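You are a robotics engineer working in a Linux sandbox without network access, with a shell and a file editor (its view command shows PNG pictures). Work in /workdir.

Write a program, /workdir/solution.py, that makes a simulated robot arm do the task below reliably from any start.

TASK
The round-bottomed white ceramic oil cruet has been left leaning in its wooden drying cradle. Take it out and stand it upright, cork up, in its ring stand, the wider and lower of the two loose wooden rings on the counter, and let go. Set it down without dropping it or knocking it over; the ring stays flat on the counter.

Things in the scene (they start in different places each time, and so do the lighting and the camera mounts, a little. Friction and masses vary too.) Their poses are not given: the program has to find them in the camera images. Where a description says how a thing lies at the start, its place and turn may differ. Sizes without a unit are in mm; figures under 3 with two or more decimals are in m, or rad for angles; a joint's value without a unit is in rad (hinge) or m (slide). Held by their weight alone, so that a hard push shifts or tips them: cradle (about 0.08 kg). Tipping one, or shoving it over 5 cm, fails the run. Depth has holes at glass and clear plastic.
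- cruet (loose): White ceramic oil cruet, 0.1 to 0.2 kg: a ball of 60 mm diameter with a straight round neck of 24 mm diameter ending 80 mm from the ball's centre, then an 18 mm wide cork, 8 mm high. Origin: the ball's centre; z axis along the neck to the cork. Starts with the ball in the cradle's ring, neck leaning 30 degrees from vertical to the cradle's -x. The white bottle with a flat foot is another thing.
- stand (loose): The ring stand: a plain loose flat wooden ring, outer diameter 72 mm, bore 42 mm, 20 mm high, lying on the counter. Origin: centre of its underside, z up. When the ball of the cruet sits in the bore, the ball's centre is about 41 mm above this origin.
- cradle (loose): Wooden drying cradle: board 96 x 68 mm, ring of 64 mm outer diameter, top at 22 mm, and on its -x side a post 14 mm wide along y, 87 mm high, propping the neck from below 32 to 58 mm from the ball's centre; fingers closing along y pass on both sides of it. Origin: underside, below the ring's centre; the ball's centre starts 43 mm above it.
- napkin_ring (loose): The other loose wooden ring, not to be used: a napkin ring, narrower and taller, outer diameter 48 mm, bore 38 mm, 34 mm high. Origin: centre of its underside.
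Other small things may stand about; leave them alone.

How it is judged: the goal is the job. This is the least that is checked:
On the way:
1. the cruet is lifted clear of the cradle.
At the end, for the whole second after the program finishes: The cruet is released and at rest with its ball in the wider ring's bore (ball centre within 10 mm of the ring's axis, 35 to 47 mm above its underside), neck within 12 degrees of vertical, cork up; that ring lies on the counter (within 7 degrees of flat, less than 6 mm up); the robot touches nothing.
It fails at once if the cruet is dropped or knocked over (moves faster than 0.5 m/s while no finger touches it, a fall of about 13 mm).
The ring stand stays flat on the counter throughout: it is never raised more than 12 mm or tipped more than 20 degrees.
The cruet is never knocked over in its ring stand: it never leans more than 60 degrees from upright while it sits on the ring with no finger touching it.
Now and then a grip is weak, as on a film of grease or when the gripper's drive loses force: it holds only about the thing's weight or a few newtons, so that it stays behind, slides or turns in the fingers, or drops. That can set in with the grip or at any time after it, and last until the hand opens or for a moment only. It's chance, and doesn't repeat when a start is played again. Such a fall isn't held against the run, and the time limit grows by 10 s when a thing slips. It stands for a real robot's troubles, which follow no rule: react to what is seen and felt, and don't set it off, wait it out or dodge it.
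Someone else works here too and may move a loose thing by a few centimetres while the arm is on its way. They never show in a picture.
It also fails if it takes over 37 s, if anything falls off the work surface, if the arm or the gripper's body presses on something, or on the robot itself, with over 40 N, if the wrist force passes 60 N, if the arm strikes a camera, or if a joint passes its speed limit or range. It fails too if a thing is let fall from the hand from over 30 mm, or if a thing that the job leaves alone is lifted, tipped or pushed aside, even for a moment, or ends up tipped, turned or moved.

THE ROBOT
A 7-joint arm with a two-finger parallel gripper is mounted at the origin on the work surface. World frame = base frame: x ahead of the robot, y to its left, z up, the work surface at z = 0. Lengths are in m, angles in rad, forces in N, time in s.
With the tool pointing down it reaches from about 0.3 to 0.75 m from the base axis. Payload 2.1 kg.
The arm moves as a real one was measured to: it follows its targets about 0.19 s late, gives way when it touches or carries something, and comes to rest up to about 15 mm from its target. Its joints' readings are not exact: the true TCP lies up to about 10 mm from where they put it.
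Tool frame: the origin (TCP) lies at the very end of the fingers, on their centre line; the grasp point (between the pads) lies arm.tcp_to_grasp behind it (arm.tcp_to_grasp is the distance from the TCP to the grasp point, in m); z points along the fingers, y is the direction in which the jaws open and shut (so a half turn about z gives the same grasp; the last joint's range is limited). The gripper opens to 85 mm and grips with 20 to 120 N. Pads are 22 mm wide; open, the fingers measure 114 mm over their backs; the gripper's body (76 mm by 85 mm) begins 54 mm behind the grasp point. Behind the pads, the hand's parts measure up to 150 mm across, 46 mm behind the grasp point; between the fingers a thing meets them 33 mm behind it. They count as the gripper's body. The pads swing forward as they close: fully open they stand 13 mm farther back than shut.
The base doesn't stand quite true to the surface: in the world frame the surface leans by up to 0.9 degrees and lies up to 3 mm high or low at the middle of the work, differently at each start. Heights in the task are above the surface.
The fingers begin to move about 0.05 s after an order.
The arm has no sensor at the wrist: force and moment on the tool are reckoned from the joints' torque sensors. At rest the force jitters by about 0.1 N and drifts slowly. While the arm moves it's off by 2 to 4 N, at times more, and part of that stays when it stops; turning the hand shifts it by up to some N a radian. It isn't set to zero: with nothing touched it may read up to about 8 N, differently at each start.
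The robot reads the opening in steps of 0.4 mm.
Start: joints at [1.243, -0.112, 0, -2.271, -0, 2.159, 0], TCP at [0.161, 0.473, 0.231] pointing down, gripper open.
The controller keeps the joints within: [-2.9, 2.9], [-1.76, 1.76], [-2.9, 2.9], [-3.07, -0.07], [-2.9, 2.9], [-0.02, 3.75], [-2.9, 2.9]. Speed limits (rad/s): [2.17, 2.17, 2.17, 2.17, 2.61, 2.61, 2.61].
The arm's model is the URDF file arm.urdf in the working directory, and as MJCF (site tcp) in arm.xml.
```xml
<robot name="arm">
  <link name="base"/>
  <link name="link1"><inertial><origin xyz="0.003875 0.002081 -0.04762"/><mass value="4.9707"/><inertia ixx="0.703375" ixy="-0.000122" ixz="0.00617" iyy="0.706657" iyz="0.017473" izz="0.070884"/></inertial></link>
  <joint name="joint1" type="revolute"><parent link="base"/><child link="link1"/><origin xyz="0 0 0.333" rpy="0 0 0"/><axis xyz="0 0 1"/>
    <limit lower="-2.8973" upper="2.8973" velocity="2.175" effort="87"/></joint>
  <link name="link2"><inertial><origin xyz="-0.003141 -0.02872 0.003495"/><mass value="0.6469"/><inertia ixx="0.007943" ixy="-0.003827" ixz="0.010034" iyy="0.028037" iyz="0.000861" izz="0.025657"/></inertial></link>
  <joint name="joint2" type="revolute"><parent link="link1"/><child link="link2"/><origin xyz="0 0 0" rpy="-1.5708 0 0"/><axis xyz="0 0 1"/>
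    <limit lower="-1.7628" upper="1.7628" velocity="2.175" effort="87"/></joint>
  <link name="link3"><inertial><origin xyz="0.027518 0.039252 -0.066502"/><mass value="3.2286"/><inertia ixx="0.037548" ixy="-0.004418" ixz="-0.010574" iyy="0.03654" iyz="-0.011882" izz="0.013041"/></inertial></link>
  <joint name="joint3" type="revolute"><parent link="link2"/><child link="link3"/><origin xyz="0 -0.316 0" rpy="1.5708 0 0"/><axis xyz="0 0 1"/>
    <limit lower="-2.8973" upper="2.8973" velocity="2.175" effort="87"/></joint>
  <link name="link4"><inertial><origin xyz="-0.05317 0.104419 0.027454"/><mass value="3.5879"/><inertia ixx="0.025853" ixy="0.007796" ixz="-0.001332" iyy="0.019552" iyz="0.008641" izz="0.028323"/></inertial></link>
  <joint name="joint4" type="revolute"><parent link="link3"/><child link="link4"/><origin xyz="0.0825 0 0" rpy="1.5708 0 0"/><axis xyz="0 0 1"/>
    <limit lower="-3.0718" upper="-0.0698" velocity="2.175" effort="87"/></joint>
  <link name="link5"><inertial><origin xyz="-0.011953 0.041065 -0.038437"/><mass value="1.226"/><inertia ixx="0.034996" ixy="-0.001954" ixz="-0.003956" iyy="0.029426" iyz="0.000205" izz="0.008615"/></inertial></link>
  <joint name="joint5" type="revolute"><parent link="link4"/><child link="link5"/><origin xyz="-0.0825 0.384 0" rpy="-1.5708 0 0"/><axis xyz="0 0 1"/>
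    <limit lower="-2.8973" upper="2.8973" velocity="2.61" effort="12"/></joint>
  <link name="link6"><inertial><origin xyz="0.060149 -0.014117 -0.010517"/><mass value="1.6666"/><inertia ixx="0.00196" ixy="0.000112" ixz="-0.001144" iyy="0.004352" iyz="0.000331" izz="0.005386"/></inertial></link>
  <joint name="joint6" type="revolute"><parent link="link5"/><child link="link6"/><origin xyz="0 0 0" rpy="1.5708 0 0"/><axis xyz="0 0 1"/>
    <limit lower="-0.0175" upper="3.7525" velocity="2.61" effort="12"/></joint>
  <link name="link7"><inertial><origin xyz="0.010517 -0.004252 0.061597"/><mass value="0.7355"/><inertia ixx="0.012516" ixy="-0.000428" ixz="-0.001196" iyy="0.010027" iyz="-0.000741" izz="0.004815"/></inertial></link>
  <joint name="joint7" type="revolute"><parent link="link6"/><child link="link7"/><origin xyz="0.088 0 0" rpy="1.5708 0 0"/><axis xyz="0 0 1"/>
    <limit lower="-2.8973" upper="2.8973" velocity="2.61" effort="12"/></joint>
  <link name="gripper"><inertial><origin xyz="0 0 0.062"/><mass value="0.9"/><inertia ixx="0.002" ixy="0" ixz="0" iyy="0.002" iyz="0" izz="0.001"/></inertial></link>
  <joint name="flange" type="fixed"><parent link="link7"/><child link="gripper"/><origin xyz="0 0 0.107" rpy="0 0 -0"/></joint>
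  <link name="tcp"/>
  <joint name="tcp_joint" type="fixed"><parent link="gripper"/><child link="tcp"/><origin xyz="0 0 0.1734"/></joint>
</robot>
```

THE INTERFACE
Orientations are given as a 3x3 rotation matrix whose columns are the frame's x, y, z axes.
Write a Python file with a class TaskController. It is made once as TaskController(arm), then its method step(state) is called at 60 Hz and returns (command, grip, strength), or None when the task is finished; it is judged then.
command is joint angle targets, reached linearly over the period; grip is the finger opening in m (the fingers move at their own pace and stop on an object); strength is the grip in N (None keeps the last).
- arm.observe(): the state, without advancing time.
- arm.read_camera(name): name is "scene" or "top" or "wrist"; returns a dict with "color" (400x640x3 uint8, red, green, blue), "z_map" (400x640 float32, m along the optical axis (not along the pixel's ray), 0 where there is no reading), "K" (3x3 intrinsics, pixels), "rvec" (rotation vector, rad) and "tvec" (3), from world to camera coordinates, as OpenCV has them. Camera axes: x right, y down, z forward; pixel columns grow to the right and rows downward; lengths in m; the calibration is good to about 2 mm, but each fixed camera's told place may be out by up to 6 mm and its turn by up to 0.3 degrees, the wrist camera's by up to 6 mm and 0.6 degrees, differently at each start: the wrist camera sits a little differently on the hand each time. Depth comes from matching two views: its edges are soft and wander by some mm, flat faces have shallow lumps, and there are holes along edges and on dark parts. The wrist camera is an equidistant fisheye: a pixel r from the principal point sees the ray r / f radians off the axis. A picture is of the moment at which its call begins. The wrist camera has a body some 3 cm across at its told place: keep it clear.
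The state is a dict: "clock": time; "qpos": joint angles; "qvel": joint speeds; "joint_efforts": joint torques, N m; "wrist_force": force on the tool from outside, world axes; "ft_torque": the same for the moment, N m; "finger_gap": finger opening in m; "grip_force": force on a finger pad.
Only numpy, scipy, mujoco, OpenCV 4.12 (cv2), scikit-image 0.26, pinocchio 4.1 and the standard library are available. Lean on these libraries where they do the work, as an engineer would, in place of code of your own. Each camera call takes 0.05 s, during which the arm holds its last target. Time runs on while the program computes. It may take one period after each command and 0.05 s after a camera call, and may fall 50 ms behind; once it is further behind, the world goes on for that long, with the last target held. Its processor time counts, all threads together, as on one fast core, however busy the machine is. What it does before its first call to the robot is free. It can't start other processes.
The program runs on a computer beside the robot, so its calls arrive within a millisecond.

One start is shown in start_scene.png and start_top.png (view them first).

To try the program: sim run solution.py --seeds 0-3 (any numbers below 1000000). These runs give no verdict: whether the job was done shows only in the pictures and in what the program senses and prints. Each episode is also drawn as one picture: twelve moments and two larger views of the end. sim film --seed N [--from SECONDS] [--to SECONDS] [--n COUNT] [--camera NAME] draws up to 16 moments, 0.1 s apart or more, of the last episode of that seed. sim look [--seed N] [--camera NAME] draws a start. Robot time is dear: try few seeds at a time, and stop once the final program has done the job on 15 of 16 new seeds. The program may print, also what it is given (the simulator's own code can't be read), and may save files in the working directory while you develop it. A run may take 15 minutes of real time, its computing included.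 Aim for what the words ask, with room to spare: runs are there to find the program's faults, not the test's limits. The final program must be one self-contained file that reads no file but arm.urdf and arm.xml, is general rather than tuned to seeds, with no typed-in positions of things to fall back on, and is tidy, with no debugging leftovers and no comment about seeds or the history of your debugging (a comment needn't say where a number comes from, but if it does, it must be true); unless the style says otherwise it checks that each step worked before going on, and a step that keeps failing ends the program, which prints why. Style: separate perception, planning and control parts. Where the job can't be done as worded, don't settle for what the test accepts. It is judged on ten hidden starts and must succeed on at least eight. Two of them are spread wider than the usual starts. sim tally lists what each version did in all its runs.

View /workdir/start_scene.png

View /workdir/start_top.png

```bash
cd /workdir; ls -la; cat arm.xml; sim --help; sim run --help; sim film --help; sim look --help; nproc
```

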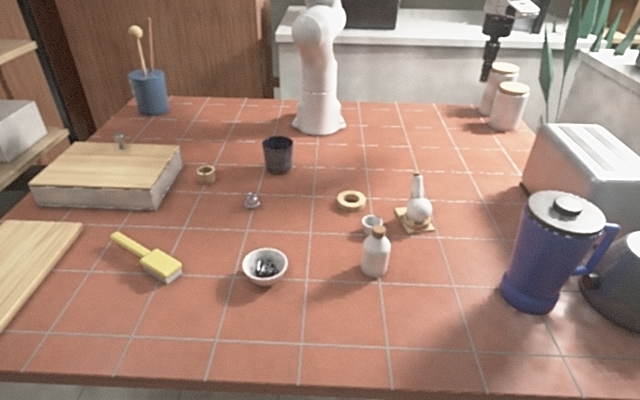

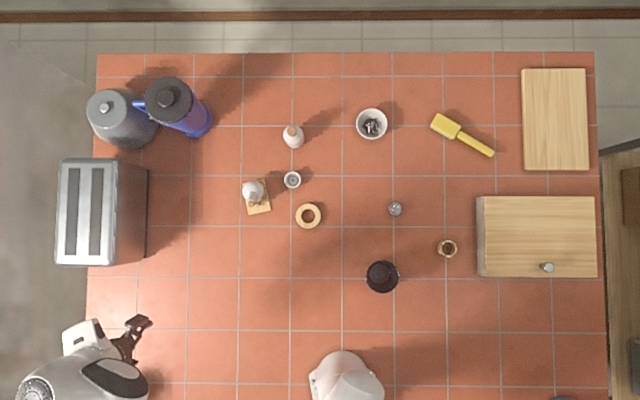

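```text
total 744
drwxr-xr-x  3 agent agent   4096 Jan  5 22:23 .
drwxr-xr-x 23 root  root    4096 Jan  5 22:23 ..
-rw-r--r--  1 agent agent   3563 Jan  1  1970 arm.urdf
-rw-r--r--  1 agent agent   2533 Jan  1  1970 arm.xml
drwxr-xr-x  2 agent agent   4096 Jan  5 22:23 pics
-rw-r--r--  1 agent agent 392422 Jan  1  1970 start_scene.png
-rw-r--r--  1 agent agent 344494 Jan  1  1970 start_top.png
<mujoco model="arm">
  <compiler angle="radian" eulerseq="XYZ"/>
  <worldbody>
    <body name="link1" pos="0 0 0.333" euler="0 0 0">
      <joint name="joint1" axis="0 0 1" range="-2.8973 2.8973" armature="0.254"/>
      <inertial pos="0.003875 0.002081 -0.04762" mass="4.9707" fullinertia="0.703375 0.706657 0.070884 -0.000122 0.00617 0.017473"/>
      <body name="link2" pos="0 0 0" euler="-1.5708 0 0">
        <joint name="joint2" axis="0 0 1" range="-1.7628 1.7628" armature="0.169"/>
        <inertial pos="-0.003141 -0.02872 0.003495" mass="0.6469" fullinertia="0.007943 0.028037 0.025657 -0.003827 0.010034 0.000861"/>
        <body name="link3" pos="0 -0.316 0" euler="1.5708 0 0">
          <joint name="joint3" axis="0 0 1" range="-2.8973 2.8973" armature="0.118"/>
          <inertial pos="0.027518 0.039252 -0.066502" mass="3.2286" fullinertia="0.037548 0.03654 0.013041 -0.004418 -0.010574 -0.011882"/>
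          <body name="link4" pos="0.0825 0 0" euler="1.5708 0 0">
            <joint name="joint4" axis="0 0 1" range="-3.0718 -0.0698" armature="0.106"/>
            <inertial pos="-0.05317 0.104419 0.027454" mass="3.5879" fullinertia="0.025853 0.019552 0.028323 0.007796 -0.001332 0.008641"/>
            <body name="link5" pos="-0.0825 0.384 0" euler="-1.5708 0 0">
              <joint name="joint5" axis="0 0 1" range="-2.8973 2.8973" armature="0.0643"/>
              <inertial pos="-0.011953 0.041065 -0.038437" mass="1.226" fullinertia="0.034996 0.029426 0.008615 -0.001954 -0.003956 0.000205"/>
              <body name="link6" pos="0 0 0" euler="1.5708 0 0">
                <joint name="joint6" axis="0 0 1" range="-0.0175 3.7525" armature="0.0464"/>
                <inertial pos="0.060149 -0.014117 -0.010517" mass="1.6666" fullinertia="0.00196 0.004352 0.005386 0.000112 -0.001144 0.000331"/>
                <body name="link7" pos="0.088 0 0" euler="1.5708 0 0">
                  <joint name="joint7" axis="0 0 1" range="-2.8973 2.8973" armature="0.0324"/>
                  <inertial pos="0.010517 -0.004252 0.061597" mass="0.7355" fullinertia="0.012516 0.010027 0.004815 -0.000428 -0.001196 -0.000741"/>
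                  <body name="gripper" pos="0 0 0.107" euler="0 0 -0">
                    <inertial pos="0 0 0.062" mass="0.9" diaginertia="0.002 0.002 0.001"/>
                    <site name="tcp" pos="0 0 0.1734"/>
                  </body>
                </body>
              </body>
            </body>
          </body>
        </body>
      </body>
    </body>
  </worldbody>
</mujoco>usage: sim [-h] {run,look,film,tally} ...

positional arguments:
  {run,look,film,tally}

options:
  -h, --help            show this help message and exit
usage: sim run [-h] [--seeds SEEDS] [--film] program

positional arguments:
  program

options:
  -h, --help     show this help message and exit
  --seeds SEEDS
  --film
usage: sim film [-h] [--seed SEED] [--from START] [--to STOP] [--n N]
                [--camera CAMERA]

options:
  -h, --help       show this help message and exit
  --seed SEED
  --from START
  --to STOP
  --n N
  --camera CAMERA
usage: sim look [-h] [--seed SEED] [--camera CAMERA]

options:
  -h, --help       show this help message and exit
  --seed SEED
  --camera CAMERA
4
```

```bash
cd /workdir; for s in 1 2 3 4 5 6; do sim look --seed $s --camera top; sim look --seed $s --camera scene; done; sim look --seed 1 --camera wrist; ls pics; python -c "import matplotlib; print(matplotlib.__version__)"; python --version
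```

```text
picture: /workdir/pics/look_1.png
picture: /workdir/pics/look_2.png
picture: /workdir/pics/look_3.png
picture: /workdir/pics/look_4.png
picture: /workdir/pics/look_5.png
picture: /workdir/pics/look_6.png
picture: /workdir/pics/look_7.png
picture: /workdir/pics/look_8.png
picture: /workdir/pics/look_9.png
picture: /workdir/pics/look_10.png
picture: /workdir/pics/look_11.png
picture: /workdir/pics/look_12.png
picture: /workdir/pics/look_13.png
look_1.png
look_10.png
look_11.png
look_12.png
look_13.png
look_2.png
look_3.png
look_4.png
look_5.png
look_6.png
look_7.png
look_8.png
look_9.png
Python 3.13.15
Traceback (most recent call last):
  File "<string>", line 1, in <module>
    import matplotlib; print(matplotlib.__version__)
    ^^^^^^^^^^^^^^^^^
ModuleNotFoundError: No module named 'matplotlib'
```

```bash
cd /workdir; python -c "
import cv2,numpy as np
I=[cv2.imread(f'pics/look_{i}.png') for i in range(1,14)]
print(I[0].shape)
cv2.imwrite('m1.png',np.vstack([np.hstack(I[0:6:2]),np.hstack(I[1:6:2]),np.hstack(I[6:12:2]),np.hstack(I[7:12:2])]))"
```

View /workdir/m1.png

View /workdir/pics/look_13.png

```text
(400, 640, 3)
```

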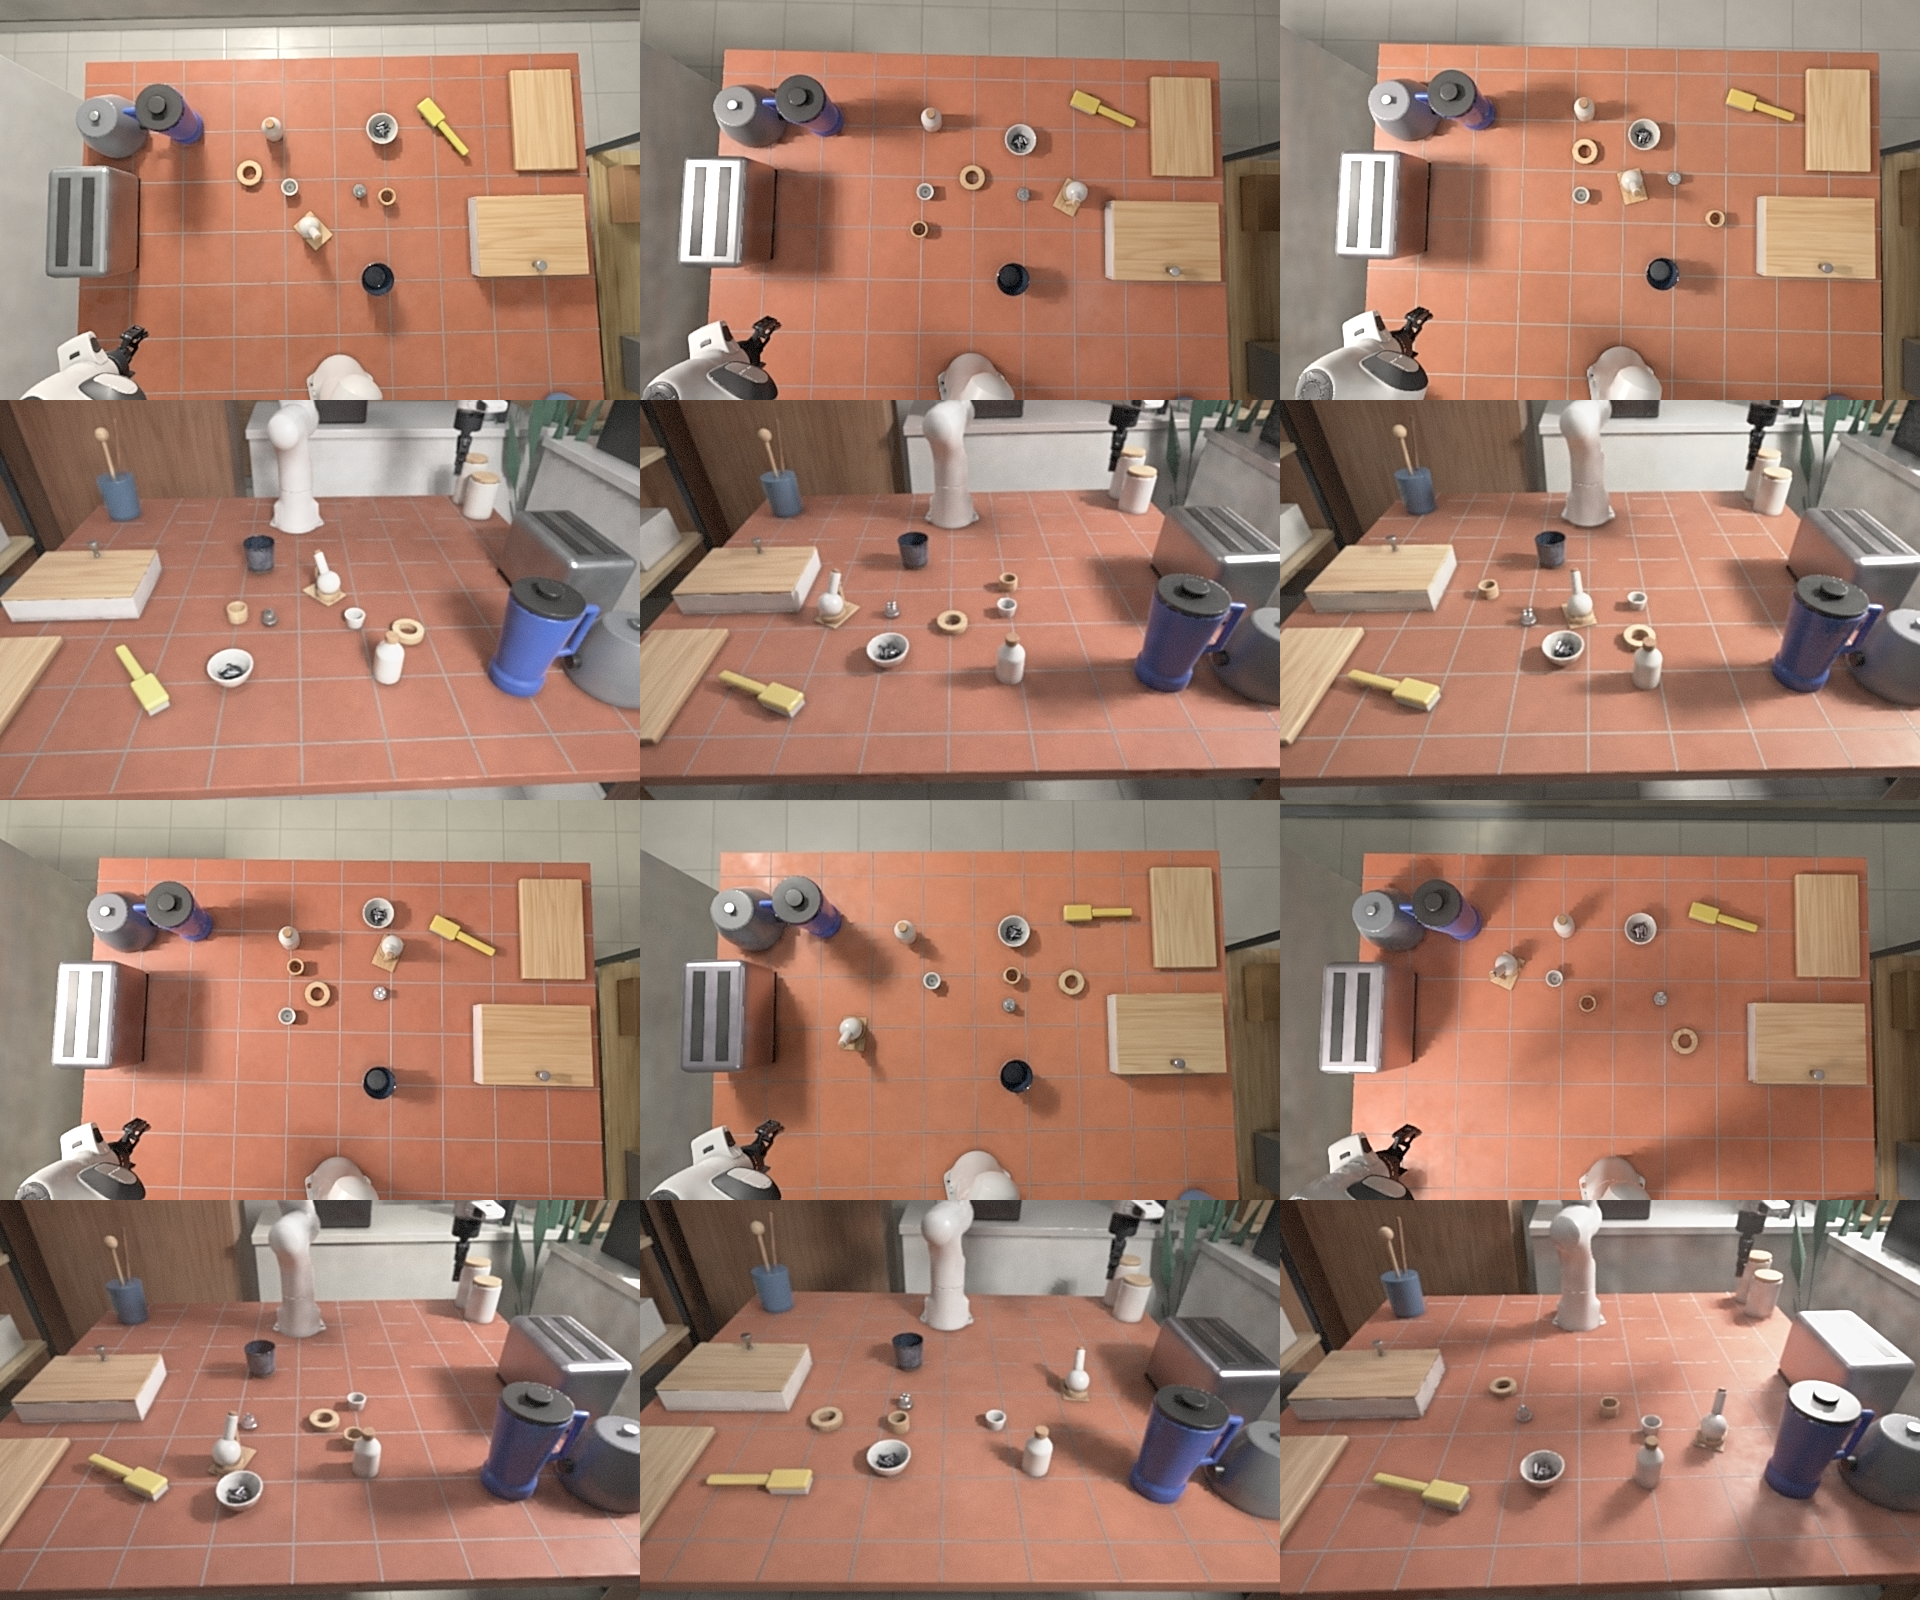

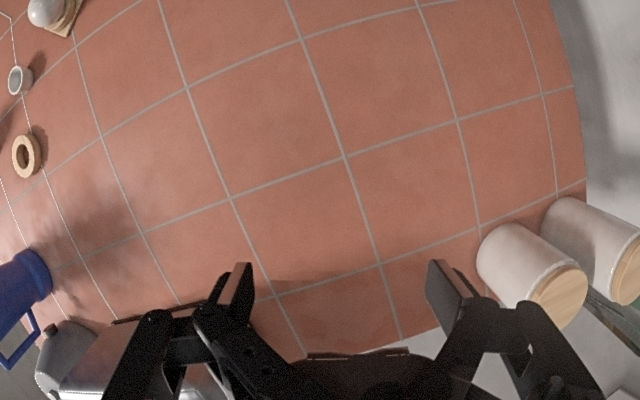

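```bash
cd /workdir; mkdir -p data; cat > grab.py <<'E'
import numpy as np, pickle, os, time
class TaskController:
    def __init__(s, arm): s.arm=arm
    def step(s, st):
        d={n:s.arm.read_camera(n) for n in ("top","scene","wrist")}
        d['top2']=s.arm.read_camera('top')
        d['state']=st
        name=f"data/start_{int(abs(d['top']['tvec'][0])*1e7)}.pkl"
        pickle.dump(d,open(name,'wb')); print(name, s.arm.tcp_to_grasp, st, [a for a in dir(s.arm) if a[0]!='_'])
        return None
E
sim run grab.py --seeds 1-6; ls data
```

```text
seed 1: ran (1.5 s)
  peaks (forces smoothed over 0.04 s; joint_speed as a share of its limit): {'wrist_N': 0.05, 'joint_speed': 0.0}
  printed:
    data/start_442890.pkl 0.0187 {'clock': 0.0, 'qpos': array([ 1.24300526e+00, -1.12296543e-01,  5.44263801e-06, -2.27383464e+00,
            8.28743377e-06,  2.15930536e+00, -1.24323795e-05]), 'qvel': array([-0.00190573, -0.00105389,  0.0025942 ,  0.00115365,  0.00137   ,
            0.00137575,  0.00114163]), 'joint_efforts': array([  0.5159694 , -26.79249729,   0.42040514,  24.58387595,
             0.53743921,   3.28674208,  -0.1317748 ]), 'wrist_force': array([ 0.01063898, -4.05033699, -1.32118502]), 'ft_torque': array([-0.19613064,  0.05924022, -0.19830056]), 'grip_force': 0.0, 'finger_gap': 0.08547} ['IKError', 'observe', 'read_camera', 'tcp_to_grasp']
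seed 2: ran (1.5 s)
  peaks (forces smoothed over 0.04 s; joint_speed as a share of its limit): {'wrist_N': 0.03, 'joint_speed': 0.0}
  printed:
    data/start_119847.pkl 0.0187 {'clock': 0.0, 'qpos': array([ 1.24304495e+00, -1.12309456e-01,  2.46388192e-05, -2.27381946e+00,
           -2.41203138e-05,  2.15932874e+00,  7.44413700e-06]), 'qvel': array([ 0.0013723 ,  0.00120112,  0.00132991, -0.00141408,  0.00106068,
            0.00071   ,  0.00013707]), 'joint_efforts': array([ 8.49927736e-03, -2.87932342e+01, -6.37179136e-02,  2.48216938e+01,
            2.56923387e-01,  2.91935065e+00, -7.70404725e-03]), 'wrist_force': array([-0.19535894, -0.60276476, -4.598666  ]), 'ft_torque': array([ 0.17266781,  0.31506606, -0.04990055]), 'grip_force': 0.0, 'finger_gap': 0.08547} ['IKError', 'observe', 'read_camera', 'tcp_to_grasp']
seed 3: ran (1.5 s)
  peaks (forces smoothed over 0.04 s; joint_speed as a share of its limit): {'wrist_N': 0.04, 'joint_speed': 0.0}
  printed:
    data/start_334144.pkl 0.0187 {'clock': 0.0, 'qpos': array([ 1.24301637e+00, -1.12312855e-01, -4.92252825e-06, -2.27382094e+00,
            4.81750892e-05,  2.15928953e+00,  1.67270715e-05]), 'qvel': array([ 6.03318488e-05,  1.35307744e-03, -7.12868332e-04, -1.72934064e-03,
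           -3.12436500e-05, -1.43470877e-03, -2.04879886e-04]), 'joint_efforts': array([  1.105197  , -25.66647044,   1.00819474,  21.41465262,
             0.70186143,   2.09820755,   0.02630518]), 'wrist_force': array([1.78675237, 0.75259531, 1.65087816]), 'ft_torque': array([ 0.10313567, -0.15285697, -0.04802895]), 'grip_force': 0.0, 'finger_gap': 0.08547} ['IKError', 'observe', 'read_camera', 'tcp_to_grasp']
seed 4: ran (1.5 s)
  peaks (forces smoothed over 0.04 s; joint_speed as a share of its limit): {'wrist_N': 0.03, 'joint_speed': 0.0}
  printed:
    data/start_330479.pkl 0.0187 {'clock': 0.0, 'qpos': array([ 1.24301177e+00, -1.12295095e-01,  1.63853134e-05, -2.27378713e+00,
            1.41749658e-05,  2.15928814e+00, -4.76620778e-05]), 'qvel': array([-0.00064584, -0.00103675, -0.00102436,  0.00026236,  0.00072352,
           -0.00018302,  0.00019027]), 'joint_efforts': array([ -2.23026554, -26.99247353,  -2.3012417 ,  24.39949271,
            -0.41955929,   3.34254355,  -0.28958857]), 'wrist_force': array([-5.30847218, -1.135149  , -1.20844993]), 'ft_torque': array([-0.09503792,  0.81601596, -0.31905032]), 'grip_force': 0.0, 'finger_gap': 0.08547} ['IKError', 'observe', 'read_camera', 'tcp_to_grasp']
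seed 5: ran (1.5 s)
  peaks (forces smoothed over 0.04 s; joint_speed as a share of its limit): {'wrist_N': 0.04, 'joint_speed': 0.0}
  printed:
    data/start_305048.pkl 0.0187 {'clock': 0.0, 'qpos': array([ 1.24301867e+00, -1.12341713e-01,  8.41973301e-06, -2.27386923e+00,
            2.00108802e-05,  2.15925042e+00, -5.65640463e-05]), 'qvel': array([-1.14399707e-03, -2.02212970e-03,  7.29519740e-04,  6.08330408e-05,
            8.72017705e-04, -1.99496551e-03, -1.18970522e-03]), 'joint_efforts': array([ -0.23159254, -27.74220578,  -0.38905487,  24.64878858,
             1.37668729,   3.77013503,   0.74304108]), 'wrist_force': array([ 0.03006476, -3.34276228, -0.89497887]), 'ft_torque': array([-0.96449323, -0.18564251,  0.66855214]), 'grip_force': 0.0, 'finger_gap': 0.08547} ['IKError', 'observe', 'read_camera', 'tcp_to_grasp']
seed 6: ran (1.5 s)
  peaks (forces smoothed over 0.04 s; joint_speed as a share of its limit): {'wrist_N': 0.03, 'joint_speed': 0.0}
  printed:
    data/start_98565.pkl 0.0187 {'clock': 0.0, 'qpos': array([ 1.24297292e+00, -1.12335113e-01,  7.73405120e-06, -2.27382696e+00,
           -3.39795560e-05,  2.15932369e+00, -5.28828015e-06]), 'qvel': array([ 0.00022803, -0.00116379, -0.00086408,  0.00080688,  0.00026936,
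           -0.00039602,  0.00029746]), 'joint_efforts': array([ -1.75111485, -25.84664378,  -1.86553481,  21.02209487,
             0.37180197,   1.54184416,   0.33505754]), 'wrist_force': array([-0.92873341,  4.56607974,  0.37562068]), 'ft_torque': array([0.60936156, 0.10100312, 0.28550998]), 'grip_force': 0.0, 'finger_gap': 0.08547} ['IKError', 'observe', 'read_camera', 'tcp_to_grasp']
6 run
start_119847.pkl
start_305048.pkl
start_330479.pkl
start_334144.pkl
start_442890.pkl
start_98565.pkl
```

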